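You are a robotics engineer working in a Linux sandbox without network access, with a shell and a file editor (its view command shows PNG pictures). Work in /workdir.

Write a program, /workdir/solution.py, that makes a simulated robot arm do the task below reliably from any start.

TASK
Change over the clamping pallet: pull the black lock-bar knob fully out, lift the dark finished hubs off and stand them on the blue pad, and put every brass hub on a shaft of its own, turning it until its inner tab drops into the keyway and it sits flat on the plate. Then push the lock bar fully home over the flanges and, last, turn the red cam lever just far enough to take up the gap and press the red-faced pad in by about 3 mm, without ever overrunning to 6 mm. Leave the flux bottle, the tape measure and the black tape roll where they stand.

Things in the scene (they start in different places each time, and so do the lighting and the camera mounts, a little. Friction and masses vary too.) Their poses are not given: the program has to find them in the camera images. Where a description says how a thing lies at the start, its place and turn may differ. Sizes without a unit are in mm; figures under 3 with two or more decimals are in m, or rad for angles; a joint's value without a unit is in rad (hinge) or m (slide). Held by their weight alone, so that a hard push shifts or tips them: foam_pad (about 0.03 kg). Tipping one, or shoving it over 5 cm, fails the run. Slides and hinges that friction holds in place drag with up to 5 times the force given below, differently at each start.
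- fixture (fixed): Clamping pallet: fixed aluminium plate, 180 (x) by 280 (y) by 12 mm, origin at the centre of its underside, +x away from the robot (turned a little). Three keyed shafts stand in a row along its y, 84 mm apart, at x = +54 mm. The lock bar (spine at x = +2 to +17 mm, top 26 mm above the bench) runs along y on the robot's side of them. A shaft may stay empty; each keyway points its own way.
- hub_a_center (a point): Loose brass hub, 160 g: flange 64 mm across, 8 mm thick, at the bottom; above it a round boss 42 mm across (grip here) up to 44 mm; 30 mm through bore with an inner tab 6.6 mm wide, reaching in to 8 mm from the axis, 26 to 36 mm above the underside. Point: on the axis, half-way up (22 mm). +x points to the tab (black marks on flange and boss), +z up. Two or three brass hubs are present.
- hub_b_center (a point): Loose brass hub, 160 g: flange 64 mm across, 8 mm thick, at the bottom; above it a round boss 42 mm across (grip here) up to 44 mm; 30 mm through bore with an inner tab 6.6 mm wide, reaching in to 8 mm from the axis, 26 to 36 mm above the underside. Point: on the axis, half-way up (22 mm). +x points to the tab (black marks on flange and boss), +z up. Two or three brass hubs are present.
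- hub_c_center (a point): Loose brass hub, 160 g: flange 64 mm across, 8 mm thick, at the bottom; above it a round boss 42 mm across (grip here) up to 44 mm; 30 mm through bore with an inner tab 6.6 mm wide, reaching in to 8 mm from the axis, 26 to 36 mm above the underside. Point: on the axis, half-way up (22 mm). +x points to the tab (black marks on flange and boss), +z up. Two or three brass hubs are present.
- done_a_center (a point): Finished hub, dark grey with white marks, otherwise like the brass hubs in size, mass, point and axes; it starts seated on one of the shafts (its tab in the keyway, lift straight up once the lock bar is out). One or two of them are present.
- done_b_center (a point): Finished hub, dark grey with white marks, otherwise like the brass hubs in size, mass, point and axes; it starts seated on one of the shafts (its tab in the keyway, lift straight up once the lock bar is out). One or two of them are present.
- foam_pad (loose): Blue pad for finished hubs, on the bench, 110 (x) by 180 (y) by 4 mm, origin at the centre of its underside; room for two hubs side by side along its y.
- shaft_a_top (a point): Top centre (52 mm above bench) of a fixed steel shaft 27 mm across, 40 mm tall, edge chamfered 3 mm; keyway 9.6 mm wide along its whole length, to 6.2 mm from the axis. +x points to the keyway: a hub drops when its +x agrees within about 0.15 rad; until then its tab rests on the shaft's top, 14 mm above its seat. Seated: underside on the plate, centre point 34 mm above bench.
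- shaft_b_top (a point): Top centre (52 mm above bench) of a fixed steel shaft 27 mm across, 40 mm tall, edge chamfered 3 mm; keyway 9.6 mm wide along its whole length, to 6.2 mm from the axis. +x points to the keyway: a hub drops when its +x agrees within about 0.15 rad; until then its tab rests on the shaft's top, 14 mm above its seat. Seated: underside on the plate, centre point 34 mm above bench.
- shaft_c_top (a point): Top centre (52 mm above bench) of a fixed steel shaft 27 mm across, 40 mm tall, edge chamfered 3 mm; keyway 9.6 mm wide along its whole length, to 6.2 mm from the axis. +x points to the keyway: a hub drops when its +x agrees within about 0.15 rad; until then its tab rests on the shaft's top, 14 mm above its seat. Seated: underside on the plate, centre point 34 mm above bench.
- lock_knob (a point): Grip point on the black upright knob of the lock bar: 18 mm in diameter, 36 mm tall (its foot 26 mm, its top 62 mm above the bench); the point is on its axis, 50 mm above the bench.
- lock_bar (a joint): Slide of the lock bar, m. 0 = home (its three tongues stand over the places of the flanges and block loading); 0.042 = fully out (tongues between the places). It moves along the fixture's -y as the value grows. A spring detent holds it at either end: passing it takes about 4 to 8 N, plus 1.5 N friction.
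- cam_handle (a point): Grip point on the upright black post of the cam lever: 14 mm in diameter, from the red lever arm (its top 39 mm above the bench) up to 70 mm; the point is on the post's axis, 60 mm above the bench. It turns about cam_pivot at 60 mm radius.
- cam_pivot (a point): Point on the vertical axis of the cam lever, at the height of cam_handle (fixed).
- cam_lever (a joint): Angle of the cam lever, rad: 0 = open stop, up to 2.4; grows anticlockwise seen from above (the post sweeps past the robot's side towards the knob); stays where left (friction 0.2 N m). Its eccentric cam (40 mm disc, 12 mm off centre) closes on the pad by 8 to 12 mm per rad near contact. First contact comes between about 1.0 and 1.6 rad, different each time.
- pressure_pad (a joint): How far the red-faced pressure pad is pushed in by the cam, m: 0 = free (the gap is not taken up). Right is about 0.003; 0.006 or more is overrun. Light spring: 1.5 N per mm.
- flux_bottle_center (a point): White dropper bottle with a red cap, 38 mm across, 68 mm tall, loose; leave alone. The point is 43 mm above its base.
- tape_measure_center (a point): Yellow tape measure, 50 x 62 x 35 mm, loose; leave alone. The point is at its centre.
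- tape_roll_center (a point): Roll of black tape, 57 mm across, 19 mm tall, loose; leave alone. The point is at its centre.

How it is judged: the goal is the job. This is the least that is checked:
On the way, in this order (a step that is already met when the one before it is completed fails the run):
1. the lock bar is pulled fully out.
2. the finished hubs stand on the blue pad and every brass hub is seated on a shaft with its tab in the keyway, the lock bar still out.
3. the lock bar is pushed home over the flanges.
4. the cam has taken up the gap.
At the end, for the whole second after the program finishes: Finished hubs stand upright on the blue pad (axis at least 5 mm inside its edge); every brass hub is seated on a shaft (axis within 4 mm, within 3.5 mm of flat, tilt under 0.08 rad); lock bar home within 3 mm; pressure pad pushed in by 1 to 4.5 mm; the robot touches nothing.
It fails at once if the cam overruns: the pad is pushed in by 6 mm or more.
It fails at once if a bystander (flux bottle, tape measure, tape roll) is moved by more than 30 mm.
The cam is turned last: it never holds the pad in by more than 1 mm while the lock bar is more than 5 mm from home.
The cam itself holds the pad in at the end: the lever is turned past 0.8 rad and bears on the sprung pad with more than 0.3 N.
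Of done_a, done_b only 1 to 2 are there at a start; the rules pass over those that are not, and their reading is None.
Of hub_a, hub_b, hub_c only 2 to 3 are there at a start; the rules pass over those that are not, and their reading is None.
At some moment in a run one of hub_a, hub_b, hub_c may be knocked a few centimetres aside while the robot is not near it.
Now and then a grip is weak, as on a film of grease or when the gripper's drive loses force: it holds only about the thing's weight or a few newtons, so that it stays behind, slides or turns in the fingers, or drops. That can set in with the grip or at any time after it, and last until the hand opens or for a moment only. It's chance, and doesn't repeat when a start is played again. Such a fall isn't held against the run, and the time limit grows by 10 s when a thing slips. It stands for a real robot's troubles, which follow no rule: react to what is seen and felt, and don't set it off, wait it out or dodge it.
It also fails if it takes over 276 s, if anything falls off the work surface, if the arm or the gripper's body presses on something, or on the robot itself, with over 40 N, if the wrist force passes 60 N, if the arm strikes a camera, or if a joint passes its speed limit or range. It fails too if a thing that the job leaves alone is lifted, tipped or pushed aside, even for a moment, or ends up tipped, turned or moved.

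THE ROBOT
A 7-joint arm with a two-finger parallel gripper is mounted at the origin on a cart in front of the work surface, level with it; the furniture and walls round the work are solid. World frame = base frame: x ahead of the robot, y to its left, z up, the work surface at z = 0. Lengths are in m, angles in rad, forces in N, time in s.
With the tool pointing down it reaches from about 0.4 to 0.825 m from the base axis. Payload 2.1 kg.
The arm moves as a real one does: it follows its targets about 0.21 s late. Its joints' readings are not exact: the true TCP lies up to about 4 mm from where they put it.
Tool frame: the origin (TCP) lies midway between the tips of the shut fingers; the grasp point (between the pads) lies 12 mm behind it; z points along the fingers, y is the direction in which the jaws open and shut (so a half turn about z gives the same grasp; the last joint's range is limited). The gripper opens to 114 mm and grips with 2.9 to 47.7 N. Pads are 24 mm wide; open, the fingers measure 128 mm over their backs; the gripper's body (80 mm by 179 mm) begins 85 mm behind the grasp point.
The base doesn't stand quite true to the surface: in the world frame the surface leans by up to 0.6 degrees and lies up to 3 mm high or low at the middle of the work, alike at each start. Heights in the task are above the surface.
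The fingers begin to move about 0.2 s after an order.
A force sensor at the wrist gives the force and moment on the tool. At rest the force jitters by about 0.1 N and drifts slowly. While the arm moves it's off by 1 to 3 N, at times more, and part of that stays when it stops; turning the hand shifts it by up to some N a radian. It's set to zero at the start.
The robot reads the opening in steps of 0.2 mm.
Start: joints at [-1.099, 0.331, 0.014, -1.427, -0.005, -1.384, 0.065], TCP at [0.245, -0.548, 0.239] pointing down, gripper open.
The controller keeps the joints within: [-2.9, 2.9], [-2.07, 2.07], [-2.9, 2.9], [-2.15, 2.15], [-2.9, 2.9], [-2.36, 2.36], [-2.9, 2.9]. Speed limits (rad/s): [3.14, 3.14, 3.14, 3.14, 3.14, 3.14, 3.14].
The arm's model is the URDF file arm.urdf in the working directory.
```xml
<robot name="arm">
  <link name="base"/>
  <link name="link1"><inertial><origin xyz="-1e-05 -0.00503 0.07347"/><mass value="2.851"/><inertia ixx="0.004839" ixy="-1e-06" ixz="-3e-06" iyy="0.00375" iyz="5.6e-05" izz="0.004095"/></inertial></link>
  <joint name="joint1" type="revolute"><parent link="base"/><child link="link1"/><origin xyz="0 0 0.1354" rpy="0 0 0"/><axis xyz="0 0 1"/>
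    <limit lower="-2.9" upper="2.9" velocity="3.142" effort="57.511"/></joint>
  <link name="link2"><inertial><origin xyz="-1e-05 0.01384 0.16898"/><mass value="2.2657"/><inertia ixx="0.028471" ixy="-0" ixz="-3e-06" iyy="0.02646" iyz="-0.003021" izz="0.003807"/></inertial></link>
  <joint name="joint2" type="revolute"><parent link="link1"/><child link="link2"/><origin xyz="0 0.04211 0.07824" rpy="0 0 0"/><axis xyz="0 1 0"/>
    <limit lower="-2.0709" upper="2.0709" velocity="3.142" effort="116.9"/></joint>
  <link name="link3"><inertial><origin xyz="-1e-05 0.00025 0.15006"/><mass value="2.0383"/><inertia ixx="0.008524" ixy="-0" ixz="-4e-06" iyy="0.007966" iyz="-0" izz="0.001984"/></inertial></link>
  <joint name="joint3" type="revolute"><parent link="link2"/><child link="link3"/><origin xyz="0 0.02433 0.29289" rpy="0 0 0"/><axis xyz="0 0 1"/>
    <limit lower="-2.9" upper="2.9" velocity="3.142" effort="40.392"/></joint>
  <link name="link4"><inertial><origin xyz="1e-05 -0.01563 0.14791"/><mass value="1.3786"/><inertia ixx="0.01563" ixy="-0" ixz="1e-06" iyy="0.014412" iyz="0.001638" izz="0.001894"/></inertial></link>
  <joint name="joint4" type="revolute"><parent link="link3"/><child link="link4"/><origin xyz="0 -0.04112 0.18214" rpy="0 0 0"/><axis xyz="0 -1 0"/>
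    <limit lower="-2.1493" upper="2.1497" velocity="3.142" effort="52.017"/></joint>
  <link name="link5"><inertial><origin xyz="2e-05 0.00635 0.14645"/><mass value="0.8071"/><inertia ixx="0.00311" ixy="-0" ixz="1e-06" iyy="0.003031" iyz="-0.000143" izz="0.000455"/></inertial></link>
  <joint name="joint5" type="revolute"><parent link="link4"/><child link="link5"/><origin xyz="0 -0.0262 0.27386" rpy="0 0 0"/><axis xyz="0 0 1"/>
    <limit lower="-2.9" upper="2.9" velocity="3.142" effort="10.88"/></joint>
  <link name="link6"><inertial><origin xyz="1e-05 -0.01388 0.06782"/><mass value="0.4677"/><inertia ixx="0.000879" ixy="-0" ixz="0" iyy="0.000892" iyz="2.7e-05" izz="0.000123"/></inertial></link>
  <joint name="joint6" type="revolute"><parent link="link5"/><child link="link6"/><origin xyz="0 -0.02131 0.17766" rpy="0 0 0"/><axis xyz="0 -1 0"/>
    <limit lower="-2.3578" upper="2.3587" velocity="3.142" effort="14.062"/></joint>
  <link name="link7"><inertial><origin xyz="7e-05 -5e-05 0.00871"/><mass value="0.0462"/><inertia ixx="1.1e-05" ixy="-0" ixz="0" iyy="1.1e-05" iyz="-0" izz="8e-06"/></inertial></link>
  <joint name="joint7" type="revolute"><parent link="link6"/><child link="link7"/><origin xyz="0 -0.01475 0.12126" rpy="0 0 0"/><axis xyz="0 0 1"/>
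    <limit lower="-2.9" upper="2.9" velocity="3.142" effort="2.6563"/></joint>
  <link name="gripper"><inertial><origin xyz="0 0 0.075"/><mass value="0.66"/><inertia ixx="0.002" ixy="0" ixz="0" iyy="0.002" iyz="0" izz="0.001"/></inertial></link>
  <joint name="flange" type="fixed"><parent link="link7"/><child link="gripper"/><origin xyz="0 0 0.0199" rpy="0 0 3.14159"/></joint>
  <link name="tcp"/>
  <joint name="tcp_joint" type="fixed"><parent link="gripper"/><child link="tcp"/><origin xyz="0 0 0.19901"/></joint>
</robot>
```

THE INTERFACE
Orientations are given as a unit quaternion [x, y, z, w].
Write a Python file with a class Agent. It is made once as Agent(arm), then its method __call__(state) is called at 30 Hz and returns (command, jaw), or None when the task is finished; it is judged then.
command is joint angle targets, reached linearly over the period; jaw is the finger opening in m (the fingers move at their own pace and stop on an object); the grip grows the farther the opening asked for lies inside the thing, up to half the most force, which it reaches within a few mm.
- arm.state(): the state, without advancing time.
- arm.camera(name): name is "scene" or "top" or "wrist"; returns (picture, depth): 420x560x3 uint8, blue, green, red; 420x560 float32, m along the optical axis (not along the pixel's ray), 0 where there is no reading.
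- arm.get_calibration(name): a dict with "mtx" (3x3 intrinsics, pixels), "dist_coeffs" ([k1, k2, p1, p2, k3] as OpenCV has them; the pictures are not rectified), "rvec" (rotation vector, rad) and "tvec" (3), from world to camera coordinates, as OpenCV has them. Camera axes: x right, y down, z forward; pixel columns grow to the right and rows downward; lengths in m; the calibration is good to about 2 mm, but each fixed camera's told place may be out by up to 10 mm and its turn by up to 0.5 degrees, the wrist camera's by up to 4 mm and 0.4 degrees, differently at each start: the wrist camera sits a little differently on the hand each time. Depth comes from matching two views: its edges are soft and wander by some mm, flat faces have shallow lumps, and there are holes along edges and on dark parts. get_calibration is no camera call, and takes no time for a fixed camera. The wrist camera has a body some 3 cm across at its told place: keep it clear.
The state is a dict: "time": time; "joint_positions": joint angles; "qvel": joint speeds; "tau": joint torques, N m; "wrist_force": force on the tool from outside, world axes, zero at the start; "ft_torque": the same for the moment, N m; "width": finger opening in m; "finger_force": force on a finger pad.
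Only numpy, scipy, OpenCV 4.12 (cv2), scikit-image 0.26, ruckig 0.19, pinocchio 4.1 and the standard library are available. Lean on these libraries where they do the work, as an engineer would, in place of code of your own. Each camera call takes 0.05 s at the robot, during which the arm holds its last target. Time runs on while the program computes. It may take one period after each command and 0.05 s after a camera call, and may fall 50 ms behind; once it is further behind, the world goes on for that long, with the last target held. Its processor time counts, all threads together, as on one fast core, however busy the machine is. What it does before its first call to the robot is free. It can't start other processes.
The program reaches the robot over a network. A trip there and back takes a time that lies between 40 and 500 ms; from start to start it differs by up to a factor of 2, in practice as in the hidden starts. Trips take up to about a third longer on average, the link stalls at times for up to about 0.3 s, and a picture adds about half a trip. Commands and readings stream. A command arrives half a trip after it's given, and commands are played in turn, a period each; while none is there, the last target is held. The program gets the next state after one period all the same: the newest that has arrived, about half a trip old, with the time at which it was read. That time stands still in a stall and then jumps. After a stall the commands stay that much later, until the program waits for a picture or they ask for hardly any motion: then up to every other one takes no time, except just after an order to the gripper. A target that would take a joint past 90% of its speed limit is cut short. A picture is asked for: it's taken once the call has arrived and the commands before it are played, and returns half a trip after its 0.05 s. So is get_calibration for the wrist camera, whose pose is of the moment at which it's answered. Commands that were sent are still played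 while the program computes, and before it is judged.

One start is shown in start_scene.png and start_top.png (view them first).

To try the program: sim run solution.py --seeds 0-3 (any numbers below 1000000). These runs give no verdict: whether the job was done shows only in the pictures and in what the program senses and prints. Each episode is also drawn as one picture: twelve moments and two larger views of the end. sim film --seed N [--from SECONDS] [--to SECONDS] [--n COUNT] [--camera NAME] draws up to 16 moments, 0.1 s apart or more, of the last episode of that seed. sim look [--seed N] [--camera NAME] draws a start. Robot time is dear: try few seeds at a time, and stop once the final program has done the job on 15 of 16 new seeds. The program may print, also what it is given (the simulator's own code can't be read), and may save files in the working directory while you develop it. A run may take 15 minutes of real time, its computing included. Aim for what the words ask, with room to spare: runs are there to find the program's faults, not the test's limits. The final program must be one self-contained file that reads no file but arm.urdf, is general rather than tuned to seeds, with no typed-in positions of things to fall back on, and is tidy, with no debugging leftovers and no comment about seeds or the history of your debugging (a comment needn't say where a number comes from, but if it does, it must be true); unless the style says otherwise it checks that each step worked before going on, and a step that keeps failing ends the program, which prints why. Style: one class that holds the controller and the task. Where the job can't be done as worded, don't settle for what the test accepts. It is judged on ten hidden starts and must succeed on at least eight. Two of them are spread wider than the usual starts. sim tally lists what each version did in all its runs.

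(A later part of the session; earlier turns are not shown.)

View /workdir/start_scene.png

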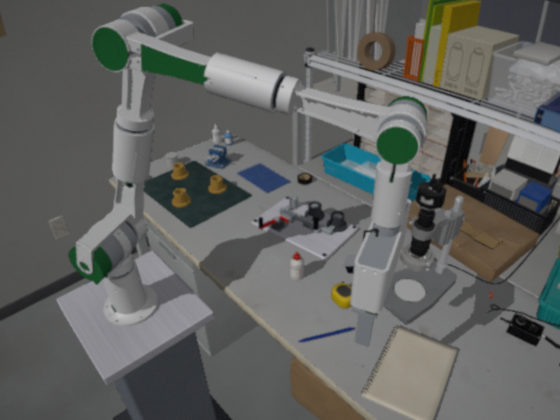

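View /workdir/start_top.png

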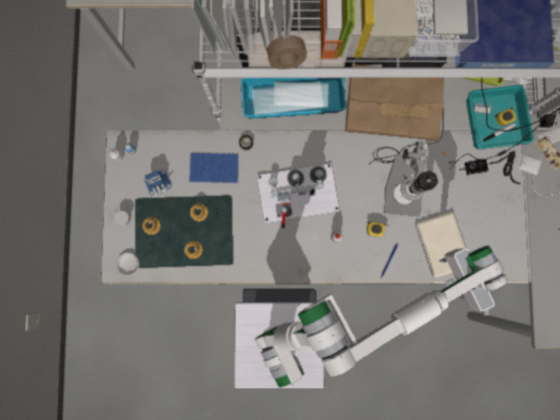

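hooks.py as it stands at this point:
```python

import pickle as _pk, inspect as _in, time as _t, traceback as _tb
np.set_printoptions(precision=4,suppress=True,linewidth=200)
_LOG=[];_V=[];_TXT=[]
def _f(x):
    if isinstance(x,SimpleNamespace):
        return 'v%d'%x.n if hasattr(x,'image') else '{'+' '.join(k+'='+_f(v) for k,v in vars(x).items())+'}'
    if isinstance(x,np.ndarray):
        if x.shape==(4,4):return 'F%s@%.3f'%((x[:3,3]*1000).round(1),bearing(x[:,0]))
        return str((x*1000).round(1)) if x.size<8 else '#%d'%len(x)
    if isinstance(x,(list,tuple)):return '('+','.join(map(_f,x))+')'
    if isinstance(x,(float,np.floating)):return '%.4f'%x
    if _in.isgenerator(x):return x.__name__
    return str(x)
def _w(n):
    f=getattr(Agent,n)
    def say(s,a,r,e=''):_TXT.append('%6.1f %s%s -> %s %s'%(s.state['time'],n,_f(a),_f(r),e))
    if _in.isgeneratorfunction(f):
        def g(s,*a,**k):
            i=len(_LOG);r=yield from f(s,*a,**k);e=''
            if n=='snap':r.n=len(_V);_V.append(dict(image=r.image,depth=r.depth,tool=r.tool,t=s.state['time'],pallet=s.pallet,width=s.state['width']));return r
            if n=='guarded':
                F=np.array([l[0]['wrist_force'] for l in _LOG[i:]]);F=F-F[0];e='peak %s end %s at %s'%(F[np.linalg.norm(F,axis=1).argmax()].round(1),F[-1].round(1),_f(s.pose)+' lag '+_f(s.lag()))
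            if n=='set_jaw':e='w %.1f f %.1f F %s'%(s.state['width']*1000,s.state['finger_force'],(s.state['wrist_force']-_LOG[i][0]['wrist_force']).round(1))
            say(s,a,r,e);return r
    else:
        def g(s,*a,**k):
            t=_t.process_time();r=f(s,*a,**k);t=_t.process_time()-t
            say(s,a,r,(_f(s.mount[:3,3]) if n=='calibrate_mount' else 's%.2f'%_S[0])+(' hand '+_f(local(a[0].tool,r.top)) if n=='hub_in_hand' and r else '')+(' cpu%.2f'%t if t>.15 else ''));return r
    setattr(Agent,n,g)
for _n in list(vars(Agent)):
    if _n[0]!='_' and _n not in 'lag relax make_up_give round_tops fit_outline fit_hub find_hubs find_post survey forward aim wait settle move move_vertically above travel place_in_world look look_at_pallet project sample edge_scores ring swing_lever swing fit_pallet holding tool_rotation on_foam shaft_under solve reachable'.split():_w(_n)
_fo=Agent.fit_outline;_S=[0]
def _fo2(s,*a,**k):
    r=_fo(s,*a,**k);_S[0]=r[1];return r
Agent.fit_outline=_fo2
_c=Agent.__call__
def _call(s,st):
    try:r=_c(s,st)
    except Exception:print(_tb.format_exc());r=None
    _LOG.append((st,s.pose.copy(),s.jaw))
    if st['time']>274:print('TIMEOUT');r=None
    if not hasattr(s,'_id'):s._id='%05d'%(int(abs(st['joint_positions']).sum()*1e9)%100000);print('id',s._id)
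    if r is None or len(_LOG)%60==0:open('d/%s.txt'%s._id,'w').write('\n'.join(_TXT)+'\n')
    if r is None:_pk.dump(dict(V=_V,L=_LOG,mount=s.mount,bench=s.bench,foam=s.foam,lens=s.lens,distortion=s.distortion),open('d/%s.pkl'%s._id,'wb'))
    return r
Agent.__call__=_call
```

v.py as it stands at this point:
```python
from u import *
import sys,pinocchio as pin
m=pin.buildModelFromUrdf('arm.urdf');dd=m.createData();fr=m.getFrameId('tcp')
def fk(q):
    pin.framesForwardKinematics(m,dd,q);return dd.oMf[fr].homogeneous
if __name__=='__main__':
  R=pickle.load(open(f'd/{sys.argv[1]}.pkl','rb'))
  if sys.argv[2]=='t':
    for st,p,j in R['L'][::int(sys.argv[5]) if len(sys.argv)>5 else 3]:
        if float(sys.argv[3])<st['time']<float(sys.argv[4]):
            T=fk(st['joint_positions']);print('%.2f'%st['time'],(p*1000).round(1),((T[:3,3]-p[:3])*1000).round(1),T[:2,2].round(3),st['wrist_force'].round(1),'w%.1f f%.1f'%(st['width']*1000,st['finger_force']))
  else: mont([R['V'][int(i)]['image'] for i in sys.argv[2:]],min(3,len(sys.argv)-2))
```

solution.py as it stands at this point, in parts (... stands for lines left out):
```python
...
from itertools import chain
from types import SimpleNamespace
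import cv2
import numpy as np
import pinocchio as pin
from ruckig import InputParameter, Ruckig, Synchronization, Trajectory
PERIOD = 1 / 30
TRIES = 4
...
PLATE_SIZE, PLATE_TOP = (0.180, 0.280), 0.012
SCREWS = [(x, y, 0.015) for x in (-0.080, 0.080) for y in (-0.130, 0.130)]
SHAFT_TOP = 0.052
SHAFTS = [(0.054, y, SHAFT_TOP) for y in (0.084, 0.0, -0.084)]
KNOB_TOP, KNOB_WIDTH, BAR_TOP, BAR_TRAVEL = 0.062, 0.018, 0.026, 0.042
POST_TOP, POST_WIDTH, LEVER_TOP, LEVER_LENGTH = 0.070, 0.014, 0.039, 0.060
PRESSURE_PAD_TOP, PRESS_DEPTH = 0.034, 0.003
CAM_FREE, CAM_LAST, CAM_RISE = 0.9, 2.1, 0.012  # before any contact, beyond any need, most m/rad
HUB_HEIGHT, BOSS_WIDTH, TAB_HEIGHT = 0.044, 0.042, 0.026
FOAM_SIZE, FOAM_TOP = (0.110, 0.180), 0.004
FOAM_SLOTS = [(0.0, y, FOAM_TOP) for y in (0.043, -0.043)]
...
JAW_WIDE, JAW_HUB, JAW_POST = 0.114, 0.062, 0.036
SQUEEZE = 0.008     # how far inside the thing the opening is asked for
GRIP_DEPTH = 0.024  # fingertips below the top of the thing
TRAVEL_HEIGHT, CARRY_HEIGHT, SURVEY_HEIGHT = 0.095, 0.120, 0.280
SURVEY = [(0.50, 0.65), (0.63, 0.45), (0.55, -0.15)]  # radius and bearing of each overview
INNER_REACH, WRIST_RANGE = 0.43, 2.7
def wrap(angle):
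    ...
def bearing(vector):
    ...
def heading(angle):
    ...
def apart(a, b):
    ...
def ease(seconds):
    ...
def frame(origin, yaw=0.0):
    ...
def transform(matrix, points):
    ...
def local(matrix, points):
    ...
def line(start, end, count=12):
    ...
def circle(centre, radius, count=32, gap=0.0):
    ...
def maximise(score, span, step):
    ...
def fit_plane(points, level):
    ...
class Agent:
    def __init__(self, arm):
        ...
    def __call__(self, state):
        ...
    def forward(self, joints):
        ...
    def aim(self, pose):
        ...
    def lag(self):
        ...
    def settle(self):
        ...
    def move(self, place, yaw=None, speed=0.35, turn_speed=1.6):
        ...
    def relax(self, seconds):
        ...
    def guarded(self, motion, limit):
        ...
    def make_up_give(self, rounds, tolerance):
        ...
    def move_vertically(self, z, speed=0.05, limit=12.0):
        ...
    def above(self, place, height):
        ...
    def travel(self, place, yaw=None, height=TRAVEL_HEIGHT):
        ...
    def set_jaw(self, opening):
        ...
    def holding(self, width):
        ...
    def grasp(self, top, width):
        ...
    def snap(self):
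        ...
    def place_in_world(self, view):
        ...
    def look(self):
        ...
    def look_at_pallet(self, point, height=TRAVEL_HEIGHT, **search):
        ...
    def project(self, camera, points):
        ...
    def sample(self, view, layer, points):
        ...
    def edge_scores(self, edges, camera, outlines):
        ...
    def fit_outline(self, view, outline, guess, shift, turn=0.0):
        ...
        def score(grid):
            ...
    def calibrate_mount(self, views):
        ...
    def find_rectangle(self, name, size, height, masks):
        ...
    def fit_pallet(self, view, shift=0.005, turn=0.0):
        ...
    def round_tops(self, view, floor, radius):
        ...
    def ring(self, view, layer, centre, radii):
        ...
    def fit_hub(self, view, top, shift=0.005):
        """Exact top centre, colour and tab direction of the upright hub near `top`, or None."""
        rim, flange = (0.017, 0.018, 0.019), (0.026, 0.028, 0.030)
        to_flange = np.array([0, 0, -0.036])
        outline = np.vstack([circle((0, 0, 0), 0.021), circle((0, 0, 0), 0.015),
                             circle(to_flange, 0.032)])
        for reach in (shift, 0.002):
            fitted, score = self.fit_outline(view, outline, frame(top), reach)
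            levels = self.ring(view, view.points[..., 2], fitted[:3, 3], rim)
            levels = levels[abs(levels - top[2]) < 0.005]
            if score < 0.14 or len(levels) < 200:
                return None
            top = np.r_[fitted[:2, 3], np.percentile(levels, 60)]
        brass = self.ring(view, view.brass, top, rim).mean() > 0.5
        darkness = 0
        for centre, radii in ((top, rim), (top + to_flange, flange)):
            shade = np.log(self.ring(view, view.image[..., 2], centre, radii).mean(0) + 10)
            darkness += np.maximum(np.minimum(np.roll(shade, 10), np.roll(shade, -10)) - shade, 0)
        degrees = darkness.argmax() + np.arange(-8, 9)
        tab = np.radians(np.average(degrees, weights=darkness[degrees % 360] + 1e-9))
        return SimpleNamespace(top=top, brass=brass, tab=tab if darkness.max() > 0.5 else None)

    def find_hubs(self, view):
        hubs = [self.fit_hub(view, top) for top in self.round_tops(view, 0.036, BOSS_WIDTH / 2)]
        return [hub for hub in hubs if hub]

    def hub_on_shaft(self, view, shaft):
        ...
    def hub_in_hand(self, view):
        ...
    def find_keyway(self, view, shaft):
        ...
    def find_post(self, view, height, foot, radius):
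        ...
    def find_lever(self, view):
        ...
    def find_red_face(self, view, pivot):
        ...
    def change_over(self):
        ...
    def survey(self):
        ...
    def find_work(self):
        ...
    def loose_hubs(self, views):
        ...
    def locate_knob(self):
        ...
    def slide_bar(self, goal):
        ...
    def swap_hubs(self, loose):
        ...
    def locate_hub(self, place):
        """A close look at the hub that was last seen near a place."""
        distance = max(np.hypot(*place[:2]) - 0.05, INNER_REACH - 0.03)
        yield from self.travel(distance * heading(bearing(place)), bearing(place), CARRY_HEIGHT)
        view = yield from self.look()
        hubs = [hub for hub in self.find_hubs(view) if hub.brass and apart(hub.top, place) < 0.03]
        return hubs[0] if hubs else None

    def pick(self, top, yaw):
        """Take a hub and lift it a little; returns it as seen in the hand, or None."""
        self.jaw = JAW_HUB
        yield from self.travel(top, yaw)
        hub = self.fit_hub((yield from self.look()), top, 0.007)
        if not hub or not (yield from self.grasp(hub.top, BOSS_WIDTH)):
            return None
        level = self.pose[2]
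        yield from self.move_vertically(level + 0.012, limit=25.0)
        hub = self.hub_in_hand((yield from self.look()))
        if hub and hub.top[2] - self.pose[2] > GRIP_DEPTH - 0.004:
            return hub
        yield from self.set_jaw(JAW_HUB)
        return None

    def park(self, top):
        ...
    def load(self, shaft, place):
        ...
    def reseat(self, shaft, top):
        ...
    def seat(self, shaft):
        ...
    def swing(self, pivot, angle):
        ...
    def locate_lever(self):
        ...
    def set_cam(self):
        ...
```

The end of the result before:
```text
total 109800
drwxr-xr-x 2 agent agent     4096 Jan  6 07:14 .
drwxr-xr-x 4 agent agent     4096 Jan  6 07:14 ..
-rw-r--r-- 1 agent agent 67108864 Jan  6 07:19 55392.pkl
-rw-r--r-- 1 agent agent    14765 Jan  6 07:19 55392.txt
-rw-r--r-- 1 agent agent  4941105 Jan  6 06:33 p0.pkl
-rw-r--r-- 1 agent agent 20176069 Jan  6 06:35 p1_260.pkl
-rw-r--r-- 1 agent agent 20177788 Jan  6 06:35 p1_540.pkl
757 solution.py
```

```bash
cd /workdir; rm d/55392.*; cat > edl.py <<'E'
class Ed:
    def __init__(e,f='solution.py'):e.f=f;e.s=open(f).read()
    def rep(e,a,b):
        assert e.s.count(a)==1,(e.s.count(a),a)
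        e.s=e.s.replace(a,b)
    def between(e,a,b,new):
        i=e.s.index(a);j=e.s.index(b,i) if b else len(e.s);e.s=e.s[:i]+new+e.s[j:]
    def save(e):open(e.f,'w').write(e.s)
E
python3 - <<'E'
from edl import Ed
e=Ed()
e.rep("if score < 0.14 or","if score < 0.07 or")
e.rep("        return SimpleNamespace(top=top, brass=brass, tab=tab if darkness.max() > 0.5 else None)","        return SimpleNamespace(top=top, brass=brass, score=score,\n                               tab=tab if darkness.max() > 0.5 else None)")
e.rep("return [hub for hub in hubs if hub]","return [hub for hub in hubs if hub and hub.score > 0.17]")
e.rep("""apart(hub.top, place) < 0.03]
        return hubs[0] if hubs else None""","""apart(hub.top, place) < 0.1]
        return min(hubs, key=lambda hub: apart(hub.top, place), default=None)""")
e.between("        yield from self.travel(top, yaw)\n","    def park",'''        for _ in range(2):
            yield from self.travel(top, yaw)
            hub = self.fit_hub((yield from self.look()), top, 0.007)
            if not hub or not (yield from self.grasp(hub.top, BOSS_WIDTH)):
                return None
            yield from self.move_vertically(self.pose[2] + 0.012, limit=25.0)
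            hub = self.hub_in_hand((yield from self.look()))
            if hub and hub.top[2] - self.pose[2] > GRIP_DEPTH - 0.004:
                return hub
            yield from self.set_jaw(JAW_HUB)
        return None

''')
e.save()
e=Ed('hooks.py')
e.rep("depth=r.depth,","depth=(np.nan_to_num(r.depth).clip(0,1.3)*5e4).astype('u2'),")
e.rep("    if r is None:_pk.dump(dict(V=_V,","    if r is None:\n      for i in range(0,len(_V),40):_pk.dump(_V[i:i+40],open('d/%s.v%d'%(s._id,i//40),'wb'))\n      _pk.dump(dict(")
e.rep("    return str(x)\n","    return 'chain' if isinstance(x,chain) else str(x)\n")
e.save()
e=Ed('v.py')
e.rep("if __name__","""def load(i):
    import glob
    R=pickle.load(open(f'd/{i}.pkl','rb'));R['V']=[v for f in sorted(glob.glob(f'd/{i}.v?')) for v in pickle.load(open(f,'rb'))];return R
def replay(R,n):
    import solution as S
    from types import SimpleNamespace as N
    v=R['V'][n];st=R['L'][0][0]
    arm=N(state=lambda:st,get_calibration=lambda n:dict(mtx=R['lens'],dist_coeffs=R['distortion'],rvec=np.zeros(3),tvec=np.zeros(3)),camera=lambda n:(v['image'],v['depth'].astype('f4')/5e4))
    a=S.Agent(arm);a.mount=R['mount'];a.bench=R['bench'];a.foam=R['foam'];a.pallet=v['pallet'];a.settle=lambda:iter(())
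    try:next(a.snap())
    except StopIteration as e:w=e.value
    w.tool=v['tool'];return a,a.place_in_world(w)
if __name__""")
e.rep("R=pickle.load(open(f'd/{sys.argv[1]}.pkl','rb'))","R=load(sys.argv[1])")
e.save()
E
cat > brief.sh <<'E'
for i in "$@"; do echo "== $i"; grep -E "calib|locate_knob|chain|keyway|hub_in_hand|locate_hub|loose_hubs|red_face|find_lever|-> False|pick.*None|fallen|right" d/$i.txt | sed 's/brass=//g;s/score=//g' | cut -c1-190; grep hub_on_shaft d/$i.txt | tail -3;  done
E
cat solution.py hooks.py > dev.py; time sim run dev.py --seeds 1-4; sh brief.sh $(ls d/*.txt | tr -dc '0-9\n')
```

```text
seed 1: ran (124.05 s, 1.69 s of it while the program computed)
  peaks (forces smoothed over 0.04 s; joint_speed as a share of its limit): {'wrist_N': 10.43, 'joint_speed': 0.74}
  printed:
    id 65527
    Done: the pressure pad is pushed in by 2.8 mm.
seed 2: ran (127.26 s, 1.87 s of it while the program computed)
  peaks (forces smoothed over 0.04 s; joint_speed as a share of its limit): {'wrist_N': 26.28, 'joint_speed': 0.75}
  printed:
    id 53923
    Done: the pressure pad is pushed in by 2.8 mm.
seed 3: ran (178.74 s, 2.0 s of it while the program computed)
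  peaks (forces smoothed over 0.04 s; joint_speed as a share of its limit): {'wrist_N': 21.54, 'joint_speed': 0.67}
  printed:
    id 48585
    Done: the pressure pad is pushed in by 3.0 mm.
seed 4: ran (145.77 s, 2.01 s of it while the program computed)
  peaks (forces smoothed over 0.04 s; joint_speed as a share of its limit): {'wrist_N': 20.03, 'joint_speed': 0.52}
  printed:
    id 57840
    Done: the pressure pad is pushed in by 2.6 mm.
seed 1 drawn, picture: /workdir/pics/film_9_1.png
seed 2 drawn, picture: /workdir/pics/film_9_2.png
seed 3 drawn, picture: /workdir/pics/film_9_3.png
seed 4 drawn, picture: /workdir/pics/film_9_4.png
4 run
== 48585
   9.3 calibrate_mount((v0,v1,v2,v3)) -> None [  74.7  -22.1 -176.5]
  11.6 loose_hubs((v1,v2,v3)) -> ({top=[486.7 238.6  37.9] True 0.4589 tab=3.9746},{top=[380.9 210.6  38.3] True 0.3998 tab=0.8009},{top=[435.9 409.5  36.5] True 0.4473 tab=0.6357}) s0.42 cp
  13.7 locate_knob() -> [ -9.8 -49.9  62. ] 
  14.0 locate_knob() -> [ -9.8 -49.7  62. ] 
  21.1 guarded(chain,35.0000) -> True peak [-0.2 10.6  7.4] end [-0.   9.8  6.8] at [ 568.7 -143.3   35.1  -33.7] lag [ 0.1 -1.6  0.1]
  24.1 locate_knob() -> [ -9.7 -91.7  62. ] 
  32.2 hub_in_hand(v10) -> {top=[639.7  33.9  53.7] False 0.2035 tab=None} s0.20 hand [  0.2  -1.  -13.5]
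  38.9 hub_in_hand(v12) -> {top=[638.6  31.9  64.6] False 0.2039 tab=None} s0.20 hand [  0.6  -0.2 -24.1]
  38.9 pick([638.6  31.   51.8],-0.0337) -> {top=[638.6  31.9  64.6] False 0.2039 tab=None} 
  42.4 hub_in_hand(v13) -> {top=[653.1 307.3 138.5] False 0.1757 tab=None} s0.18 hand [  0.8  -0.2 -24. ]
  55.2 hub_in_hand(v17) -> {top=[ 633.2 -135.4   65. ] False 0.2053 tab=None} s0.21 hand [  0.5  -0.2 -24.4]
  55.2 pick([ 632.6 -135.7   52.8],-0.0337) -> {top=[ 633.2 -135.4   65. ] False 0.2053 tab=None} 
  58.9 hub_in_hand(v18) -> {top=[658.1 222.2 139.1] False 0.1690 tab=None} s0.17 hand [  0.5  -0.2 -24.3]
  67.0 find_keyway(v21,(0.0540,-0.0840,0.0520)) -> -2.6651 s0.27
  69.9 locate_hub([486.7 238.6  37.9]) -> {top=[463.9 306.3  39.4] True 0.4306 tab=3.9825} 
  76.2 hub_in_hand(v24) -> {top=[465.  306.5  52.3] True 0.1729 tab=3.9587} s0.17 hand [  0.6  -0.2 -24.6]
  79.6 hub_in_hand(v25) -> {top=[ 634.  -134.7  141.3] True 0.1900 tab=3.5973} s0.19 hand [  0.9  -0.4 -24.6]
  87.7 find_keyway(v27,(0.0540,0.0000,0.0520)) -> 2.8158 s0.25
  90.3 locate_hub([380.9 210.6  38.3]) -> {top=[380.4 211.3  40. ] True 0.2686 tab=0.8138} 
  98.1 hub_in_hand(v30) -> {top=[382.7 212.   52.9] True 0.1618 tab=0.8364} s0.16 hand [  0.1  -0.2 -24.5]
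 101.5 hub_in_hand(v31) -> {top=[636.7 -50.9 140.7] True 0.1912 tab=2.8585} s0.19 hand [  0.6  -0.4 -24.4]
 109.9 find_keyway(v33,(0.0540,0.0840,0.0520)) -> 3.0405 s0.27
 112.8 locate_hub([435.9 409.5  36.5]) -> {top=[436.9 408.   38.5] True 0.3549 tab=0.6475} 
 120.8 hub_in_hand(v36) -> {top=[437.5 408.4  51.7] True 0.1633 tab=0.6418} s0.16 hand [  1.2  -0.1 -24.6]
 125.5 hub_in_hand(v37) -> {top=[640.1  31.6 140.3] True 0.1782 tab=3.0491} s0.18 hand [  1.   -0.4 -24.4]
 140.2 loose_hubs((v39,v40,v41)) -> () s0.05 cpu0.16
 143.7 locate_knob() -> [ -9.8 -91.7  62. ] 
 150.6 guarded(chain,35.0000) -> True peak [  3.5 -11.1   0.7] end [ 3.1 -9.5  0.8] at [570.1 -97.7  34.9 -33.7] lag [-0.   1.9 -0. ]
 153.8 locate_knob() -> [-10.1 -49.6  62. ] 
 155.3 find_lever(v45) -> F[-59.   61.9   0. ]@2.774 s0.42
 155.3 find_red_face(v45,[-59.   61.9   0. ]) -> -0.0324 s0.42
 165.4 guarded(chain,35.0000) -> True peak [-5.3 13.  10.7] end [-5.2 12.9 10.8] at [472.8 -15.4  42.1 492. ] lag [ 0.4 -1.7  0.1]
 165.4 find_red_face(v46,[-59.   61.9   0. ]) -> -0.0323 s0.19
 167.3 guarded(chain,35.0000) -> True peak [-1.6 -0.2  1.1] end [-1.   0.2  0.7] at [481.2 -27.3  42.1 733.7] lag [ 0.2 -0.7  0.1]
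 167.3 find_red_face(v47,[-59.   61.9   0. ]) -> -0.0322 s0.09
 169.1 guarded(chain,35.0000) -> True peak [-0.5  0.5  1.2] end [-0.6 -0.2  0.9] at [491.7 -36.5  42.1 967. ] lag [ 0.8 -0.9  0.1]
 169.1 find_red_face(v48,[-59.   61.9   0. ]) -> -0.0311 s0.09
 171.6 guarded(chain,35.0000) -> True peak [-0.8  0.1  1.2] end [-0.9  0.6  0.6] at [ 499.   -40.8   42.1 1108.7] lag [ 0.8 -0.6  0.1]
 171.6 find_red_face(v49,[-59.   61.9   0. ]) -> -0.0298 s0.09
 172.9 guarded(chain,35.0000) -> True peak [-0.4  0.   0.7] end [-0.4  0.1  0.5] at [ 500.8  -41.7   42.1 1142. ] lag [ 0.6 -0.5  0.1]
 172.9 find_red_face(v50,[-59.   61.9   0. ]) -> -0.0294 s0.09
 177.0 find_lever(v51) -> F[-59.5  62.9   0. ]@-1.979 s0.39
 177.0 find_red_face(v51,[-59.5  62.9   0. ]) -> -0.0294 s0.39
 142.1 hub_on_shaft(v42,(0.0540,0.0840,0.0520)) -> {top=[637.6  32.2  51.7] brass=True score=0.3651 tab=3.0070 lift=-0.0003} s0.37
 142.1 hub_on_shaft(v42,(0.0540,0.0000,0.0520)) -> {top=[634.7 -52.2  52. ] brass=True score=0.3637 tab=2.7696 lift=-0.0004} s0.36
 142.1 hub_on_shaft(v42,(0.0540,-0.0840,0.0520)) -> {top=[ 631.3 -135.7   52.6] brass=True score=0.3759 tab=3.6526 lift=-0.0002} s0.38
== 53923
   9.3 calibrate_mount((v0,v1,v2,v3)) -> None [  78.   -22.7 -178.5]
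  11.5 loose_hubs((v1,v2,v3)) -> ({top=[470.3 328.2  36.5] True 0.4169 tab=1.9820},{top=[351.7 329.3  36.1] True 0.4732 tab=1.0468}) s0.15
  13.3 locate_knob() -> [-10.  -50.1  62. ] 
  13.6 locate_knob() -> [-10. -50.  62.] 
  18.8 guarded(chain,35.0000) -> True peak [-0.4  8.2  7.2] end [1.3 4.7 4. ] at [ 565.3 -242.    35.5   74.2] lag [ 0.1 -1.9  0.3]
  21.9 locate_knob() -> [-10.1 -92.1  62. ] 
  29.8 hub_in_hand(v10) -> {top=[ 622.  -144.6   65. ] False 0.2543 tab=None} s0.25 hand [  0.7  -0.5 -24.5]
  29.8 pick([ 621.9 -144.3   52.3],0.0743) -> {top=[ 622.  -144.6   65. ] False 0.2543 tab=None} 
  33.8 hub_in_hand(v11) -> {top=[652.7 256.3 137.1] False 0.2353 tab=None} s0.24 hand [  0.6  -0.5 -24.4]
  42.0 find_keyway(v14,(0.0540,0.0000,0.0520)) -> 2.7735 s0.29
  45.3 locate_hub([470.3 328.2  36.5]) -> {top=[470.6 328.3  39.3] True 0.4132 tab=1.9907} 
  51.9 hub_in_hand(v17) -> {top=[469.9 330.5  52. ] True 0.2950 tab=1.9947} s0.30 hand [ -0.1   0.1 -24.5]
  55.3 hub_in_hand(v18) -> {top=[ 621.9 -142.5  141.6] True 0.2429 tab=2.8087} s0.24 hand [ -0.2  -0.7 -24.5]
  63.6 find_keyway(v20,(0.0540,0.0840,0.0520)) -> 2.7957 s0.28
  66.5 locate_hub([351.7 329.3  36.1]) -> {top=[352.6 329.3  38.8] True 0.4091 tab=1.0530} 
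  74.2 hub_in_hand(v23) -> {top=[353.1 330.9  51.7] True 0.3127 tab=1.0794} s0.31 hand [  0.5  -0.1 -24.6]
  77.5 hub_in_hand(v24) -> {top=[615.8 -60.8 140.9] True 0.2514 tab=2.8031} s0.25 hand [  0.2   0.1 -24.6]
  92.2 loose_hubs((v26,v27,v28)) -> () s0.07
  95.8 locate_knob() -> [ -9.8 -92.2  62. ] 
 100.9 guarded(chain,35.0000) -> True peak [ 4.  -8.   1.2] end [ 2.8 -2.9  3.2] at [ 562.  -196.3   35.    74.3] lag [ 0.   2.  -0.2]
 104.2 locate_knob() -> [-10.1 -50.2  62. ] 
 105.8 find_lever(v32) -> F[-57.5  62.    0. ]@2.628 s0.48
 105.8 find_red_face(v32,[-57.5  62.    0. ]) -> -0.0320 s0.48
 115.4 guarded(chain,35.0000) -> True peak [-5.4 17.8 15.5] end [-4.1 18.1 13.7] at [ 451.8 -117.8   42.   449.1] lag [-0.4 -1.4  0.3]
 115.4 find_red_face(v33,[-57.5  62.    0. ]) -> -0.0320 s0.10
 117.6 guarded(chain,35.0000) -> True peak [-1.2  0.1  2.3] end [-1.   1.1  1. ] at [ 459.9 -130.4   42.   699.1] lag [-0.2 -1.3  0.3]
 117.6 find_red_face(v34,[-57.5  62.    0. ]) -> -0.0319 s0.21
 119.2 guarded(chain,35.0000) -> True peak [ 1.1  0.7 -1.6] end [ 0.1  1.4 -0.2] at [ 470.6 -140.4   42.   940.8] lag [ 0.2 -1.2  0.3]
 119.2 find_red_face(v35,[-57.5  62.    0. ]) -> -0.0308 s0.12
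 121.7 guarded(chain,35.0000) -> True peak [-2.  -0.2  1.5] end [-0.8  1.1  0.1] at [ 478.2 -145.1   42.  1090.8] lag [ 0.6 -1.1  0.3]
 121.7 find_red_face(v36,[-57.5  62.    0. ]) -> -0.0292 s0.10
 125.6 find_lever(v37) -> F[-57.5  62.2   0. ]@-2.154 s0.46
 125.6 find_red_face(v37,[-57.5  62.2   0. ]) -> -0.0293 s0.46
  94.1 hub_on_shaft(v29,(0.0540,0.0840,0.0520)) -> {top=[615.5 -60.6  51.2] brass=True score=0.3879 tab=2.7677 lift=-0.0004} s0.39
  94.1 hub_on_shaft(v29,(0.0540,0.0000,0.0520)) -> {top=[ 620.9 -142.8   52.3] brass=True score=0.3512 tab=2.7450 lift=-0.0002} s0.35
  94.1 hub_on_shaft(v29,(0.0540,-0.0840,0.0520)) -> None s0.35
== 57840
   9.1 calibrate_mount((v0,v1,v2,v3)) -> None [  74.   -22.3 -181.5]
  11.3 loose_hubs((v1,v2,v3)) -> ({top=[497.9 221.6  42.4] True 0.4550 tab=4.1555},{top=[412.8 275.7  41.3] True 0.4102 tab=0.2510},{top=[391.4 391.8  40.2] True 0.4740 tab=3.6378}) s0.48
  13.0 locate_knob() -> [ -9.9 -48.7  62. ] 
  13.3 locate_knob() -> [ -9.9 -48.8  62. ] 
  20.1 guarded(chain,35.0000) -> True peak [ 1.3 11.2  6.7] end [0.9 9.1 7.1] at [ 593.3 -253.9   38.4 -123.2] lag [ 0.  -1.6  0.1]
  23.0 locate_knob() -> [ -9.7 -90.   62. ] 
  30.4 hub_in_hand(v10) -> {top=[679.4 -85.3  66.5] False 0.2338 tab=None} s0.23 hand [  0.3  -0.8 -23.9]
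  30.4 pick([678.1 -86.7  55. ],-0.1232) -> {top=[679.4 -85.3  66.5] False 0.2338 tab=None} 
  33.8 hub_in_hand(v11) -> {top=[690.9 220.9 142.7] False 0.1928 tab=None} s0.19 hand [  0.8  -0.8 -23.8]
  41.9 find_keyway(v14,(0.0540,-0.0840,0.0520)) -> 3.1115 s0.28
  44.9 locate_hub([497.9 221.6  42.4]) -> {top=[497.  221.8  42.6] True 0.3993 tab=4.1663} 
  50.8 hub_in_hand(v17) -> {top=[497.5 221.9  54.7] True 0.2490 tab=4.1666} s0.25 hand [  0.8  -0.6 -24. ]
  54.2 hub_in_hand(v18) -> {top=[ 659.3 -252.2  146.1] True 0.2358 tab=3.1377} s0.24 hand [  1.1  -1.  -23.9]
  62.0 find_keyway(v20,(0.0540,0.0000,0.0520)) -> 2.9549 s0.27
  65.0 locate_hub([412.8 275.7  41.3]) -> {top=[412.2 275.7  41.8] True 0.4097 tab=0.2341} 
  72.8 hub_in_hand(v23) -> {top=[413.5 274.8  54.3] True 0.2442 tab=0.2445} s0.24 hand [  1.   -0.4 -24.1]
  77.3 hub_in_hand(v24) -> {top=[ 669.7 -168.9  145.4] True 0.2437 tab=2.9745} s0.24 hand [  1.   -0.5 -23.9]
  85.2 find_keyway(v26,(0.0540,0.0840,0.0520)) -> 2.8258 s0.25
  88.2 locate_hub([391.4 391.8  40.2]) -> {top=[392.1 391.7  41.1] True 0.3911 tab=3.6532} 
  93.8 hub_in_hand(v29) -> {top=[392.  392.8  53.1] True 0.2576 tab=3.6440} s0.26 hand [  0.4  -0.8 -24. ]
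  97.2 hub_in_hand(v30) -> {top=[679.2 -84.9 144.9] True 0.2517 tab=2.8224} s0.25 hand [  0.4  -1.  -23.9]
 112.1 loose_hubs((v32,v33,v34)) -> () s0.08
 115.5 locate_knob() -> [ -9.9 -89.9  62. ] 
 122.3 guarded(chain,35.0000) -> True peak [ 4.1 -9.7  0.6] end [ 3.9 -8.   0.7] at [ 598.7 -208.4   38.2 -123.2] lag [ 0.   2.1 -0.2]
 125.3 locate_knob() -> [ -9.3 -48.5  62. ] 
 126.8 find_lever(v38) -> F[-57.   60.3  -0. ]@2.779 s0.37
 126.8 find_red_face(v38,[-57.   60.3  -0. ]) -> -0.0324 s0.37
 137.0 guarded(chain,35.0000) -> True peak [-5.  12.2 13.1] end [-4.4 11.6 13. ] at [ 511.2 -117.6   45.5  406. ] lag [ 0.5 -0.8  0.2]
 137.0 find_red_face(v39,[-57.   60.3  -0. ]) -> -0.0323 s0.16
 138.7 guarded(chain,35.0000) -> True peak [-1.5  0.3  0.9] end [-0.7 -0.   0.2] at [ 518.4 -130.1   45.5  647.6] lag [0.5 0.  0.2]
 138.7 find_red_face(v40,[-57.   60.3  -0. ]) -> -0.0321 s0.12
 140.3 guarded(chain,35.0000) -> True peak [-0.5  1.   1.1] end [-0.2  0.7  0.9] at [ 527.7 -139.8   45.5  872.6] lag [ 0.9 -0.1  0.2]
 140.3 find_red_face(v41,[-57.   60.3  -0. ]) -> -0.0296 s0.11
 144.1 find_lever(v42) -> F[-57.7  63.7   0. ]@-2.153 s0.37
 144.1 find_red_face(v42,[-57.7  63.7   0. ]) -> -0.0298 s0.37
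 113.9 hub_on_shaft(v35,(0.0540,0.0840,0.0520)) -> {top=[677.2 -87.4  54.7] brass=True score=0.3835 tab=2.7874 lift=-0.0008} s0.38
 113.9 hub_on_shaft(v35,(0.0540,0.0000,0.0520)) -> {top=[ 667.8 -168.1   55.2] brass=True score=0.3672 tab=2.9526 lift=-0.0009} s0.37
 113.9 hub_on_shaft(v35,(0.0540,-0.0840,0.0520)) -> {top=[ 657.3 -252.5   55.8] brass=True score=0.3568 tab=3.1055 lift=-0.0008} s0.36
== 65527
   9.3 calibrate_mount((v0,v1,v2,v3)) -> None [  76.5  -19.6 -178. ]
  11.6 loose_hubs((v1,v2,v3)) -> ({top=[377.  261.7  38. ] True 0.3973 tab=4.3586},{top=[376.7 422.2  36.5] True 0.3727 tab=1.1749}) s0.41
  13.3 locate_knob() -> [ -9.9 -50.2  62. ] 
  13.7 locate_knob() -> [ -9.8 -50.2  62. ] 
  19.3 guarded(chain,35.0000) -> True peak [-1.2  9.   7.3] end [-0.3  4.2  5.2] at [ 613.8 -224.4   36.4   91.3] lag [ 0.3 -2.5  0.1]
  22.4 locate_knob() -> [-10.  -91.1  62. ] 
  30.3 hub_in_hand(v10) -> {top=[661.9 -43.1  65.3] False 0.2200 tab=None} s0.22 hand [  0.5  -0.5 -24.4]
  30.3 pick([661.2 -42.9  53. ],0.0913) -> {top=[661.9 -43.1  65.3] False 0.2200 tab=None} 
  33.8 hub_in_hand(v11) -> {top=[650.9 257.  139.6] False 0.2244 tab=None} s0.22 hand [  0.3  -0.4 -24.3]
  41.8 find_keyway(v14,(0.0540,0.0000,0.0520)) -> 2.9602 s0.24
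  44.7 locate_hub([377.  261.7  38. ]) -> {top=[339.  318.8  39.7] True 0.3983 tab=4.3618} 
  51.3 hub_in_hand(v17) -> {top=[339.6 319.1  52.6] True 0.2297 tab=4.3956} s0.23 hand [  0.8  -0.9 -24.5]
  54.7 hub_in_hand(v18) -> {top=[ 669.6 -124.6  141.9] True 0.2516 tab=2.9834} s0.25 hand [  0.7  -0.6 -24.2]
  63.1 find_keyway(v20,(0.0540,0.0840,0.0520)) -> -2.9866 s0.24
  66.2 locate_hub([376.7 422.2  36.5]) -> {top=[378.3 421.2  39.1] True 0.3700 tab=1.1867} 
  74.2 hub_in_hand(v23) -> {top=[379.7 423.1  52. ] True 0.2460 tab=1.1847} s0.25 hand [  0.4  -0.3 -24.4]
  77.7 hub_in_hand(v24) -> {top=[661.9 -42.1 141.6] True 0.2363 tab=3.3067} s0.24 hand [  0.4  -0.6 -24.4]
  92.8 loose_hubs((v26,v27,v28)) -> () s0.07
  96.0 locate_knob() -> [ -9.9 -91.   62. ] 
 101.6 guarded(chain,35.0000) -> True peak [ 6.2 -7.4  0.9] end [ 4.4 -3.2  2.4] at [ 609.4 -179.1   36.1   91.3] lag [-0.4  3.1 -0. ]
 104.9 locate_knob() -> [-10.  -50.8  62. ] 
 106.4 find_lever(v32) -> F[-58.3  61.9   0. ]@2.943 s0.39
 106.4 find_red_face(v32,[-58.3  61.9   0. ]) -> -0.0319 s0.39
 113.5 guarded(chain,35.0000) -> True peak [-0.8  1.7  6.2] end [-1.2  1.7  4.9] at [ 509.4 -116.7   43.5  784.7] lag [ 0.4 -0.2 -0.1]
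 113.5 find_red_face(v33,[-58.3  61.9   0. ]) -> -0.0320 s0.18
 115.3 guarded(chain,35.0000) -> True peak [-1.1  0.2  1.2] end [-0.5  0.1  0.3] at [ 521.2 -125.9   43.5 1034.7] lag [ 0.6  0.  -0.2]
 115.3 find_red_face(v34,[-58.3  61.9   0. ]) -> -0.0306 s0.09
 116.9 guarded(chain,35.0000) -> True peak [-0.8 -0.2  0.1] end [-0.3  0.2 -0. ] at [ 528.8 -129.7   43.5 1176.4] lag [ 0.6  0.2 -0.2]
 116.9 find_red_face(v35,[-58.3  61.9   0. ]) -> -0.0294 s0.09
 118.3 guarded(chain,35.0000) -> True peak [ 0.4 -0.5 -0.3] end [-0.1 -0.3  0. ] at [ 531.1 -130.6   43.5 1218.1] lag [ 0.7  0.3 -0.2]
 118.3 find_red_face(v36,[-58.3  61.9   0. ]) -> -0.0289 s0.09
 122.3 find_lever(v37) -> F[-58.5  62.3   0. ]@-2.036 s0.38
 122.3 find_red_face(v37,[-58.5  62.3   0. ]) -> -0.0291 s0.38
  94.6 hub_on_shaft(v29,(0.0540,0.0840,0.0520)) -> {top=[661.  -41.9  52.6] brass=True score=0.3158 tab=3.2544 lift=-0.0004} s0.32
  94.6 hub_on_shaft(v29,(0.0540,0.0000,0.0520)) -> {top=[ 667.6 -126.1   53.2] brass=True score=0.3172 tab=2.9379 lift=-0.0004} s0.32
  94.6 hub_on_shaft(v29,(0.0540,-0.0840,0.0520)) -> None s0.32

real	5m40.171s
user	0m0.030s
sys	0m0.003s
```

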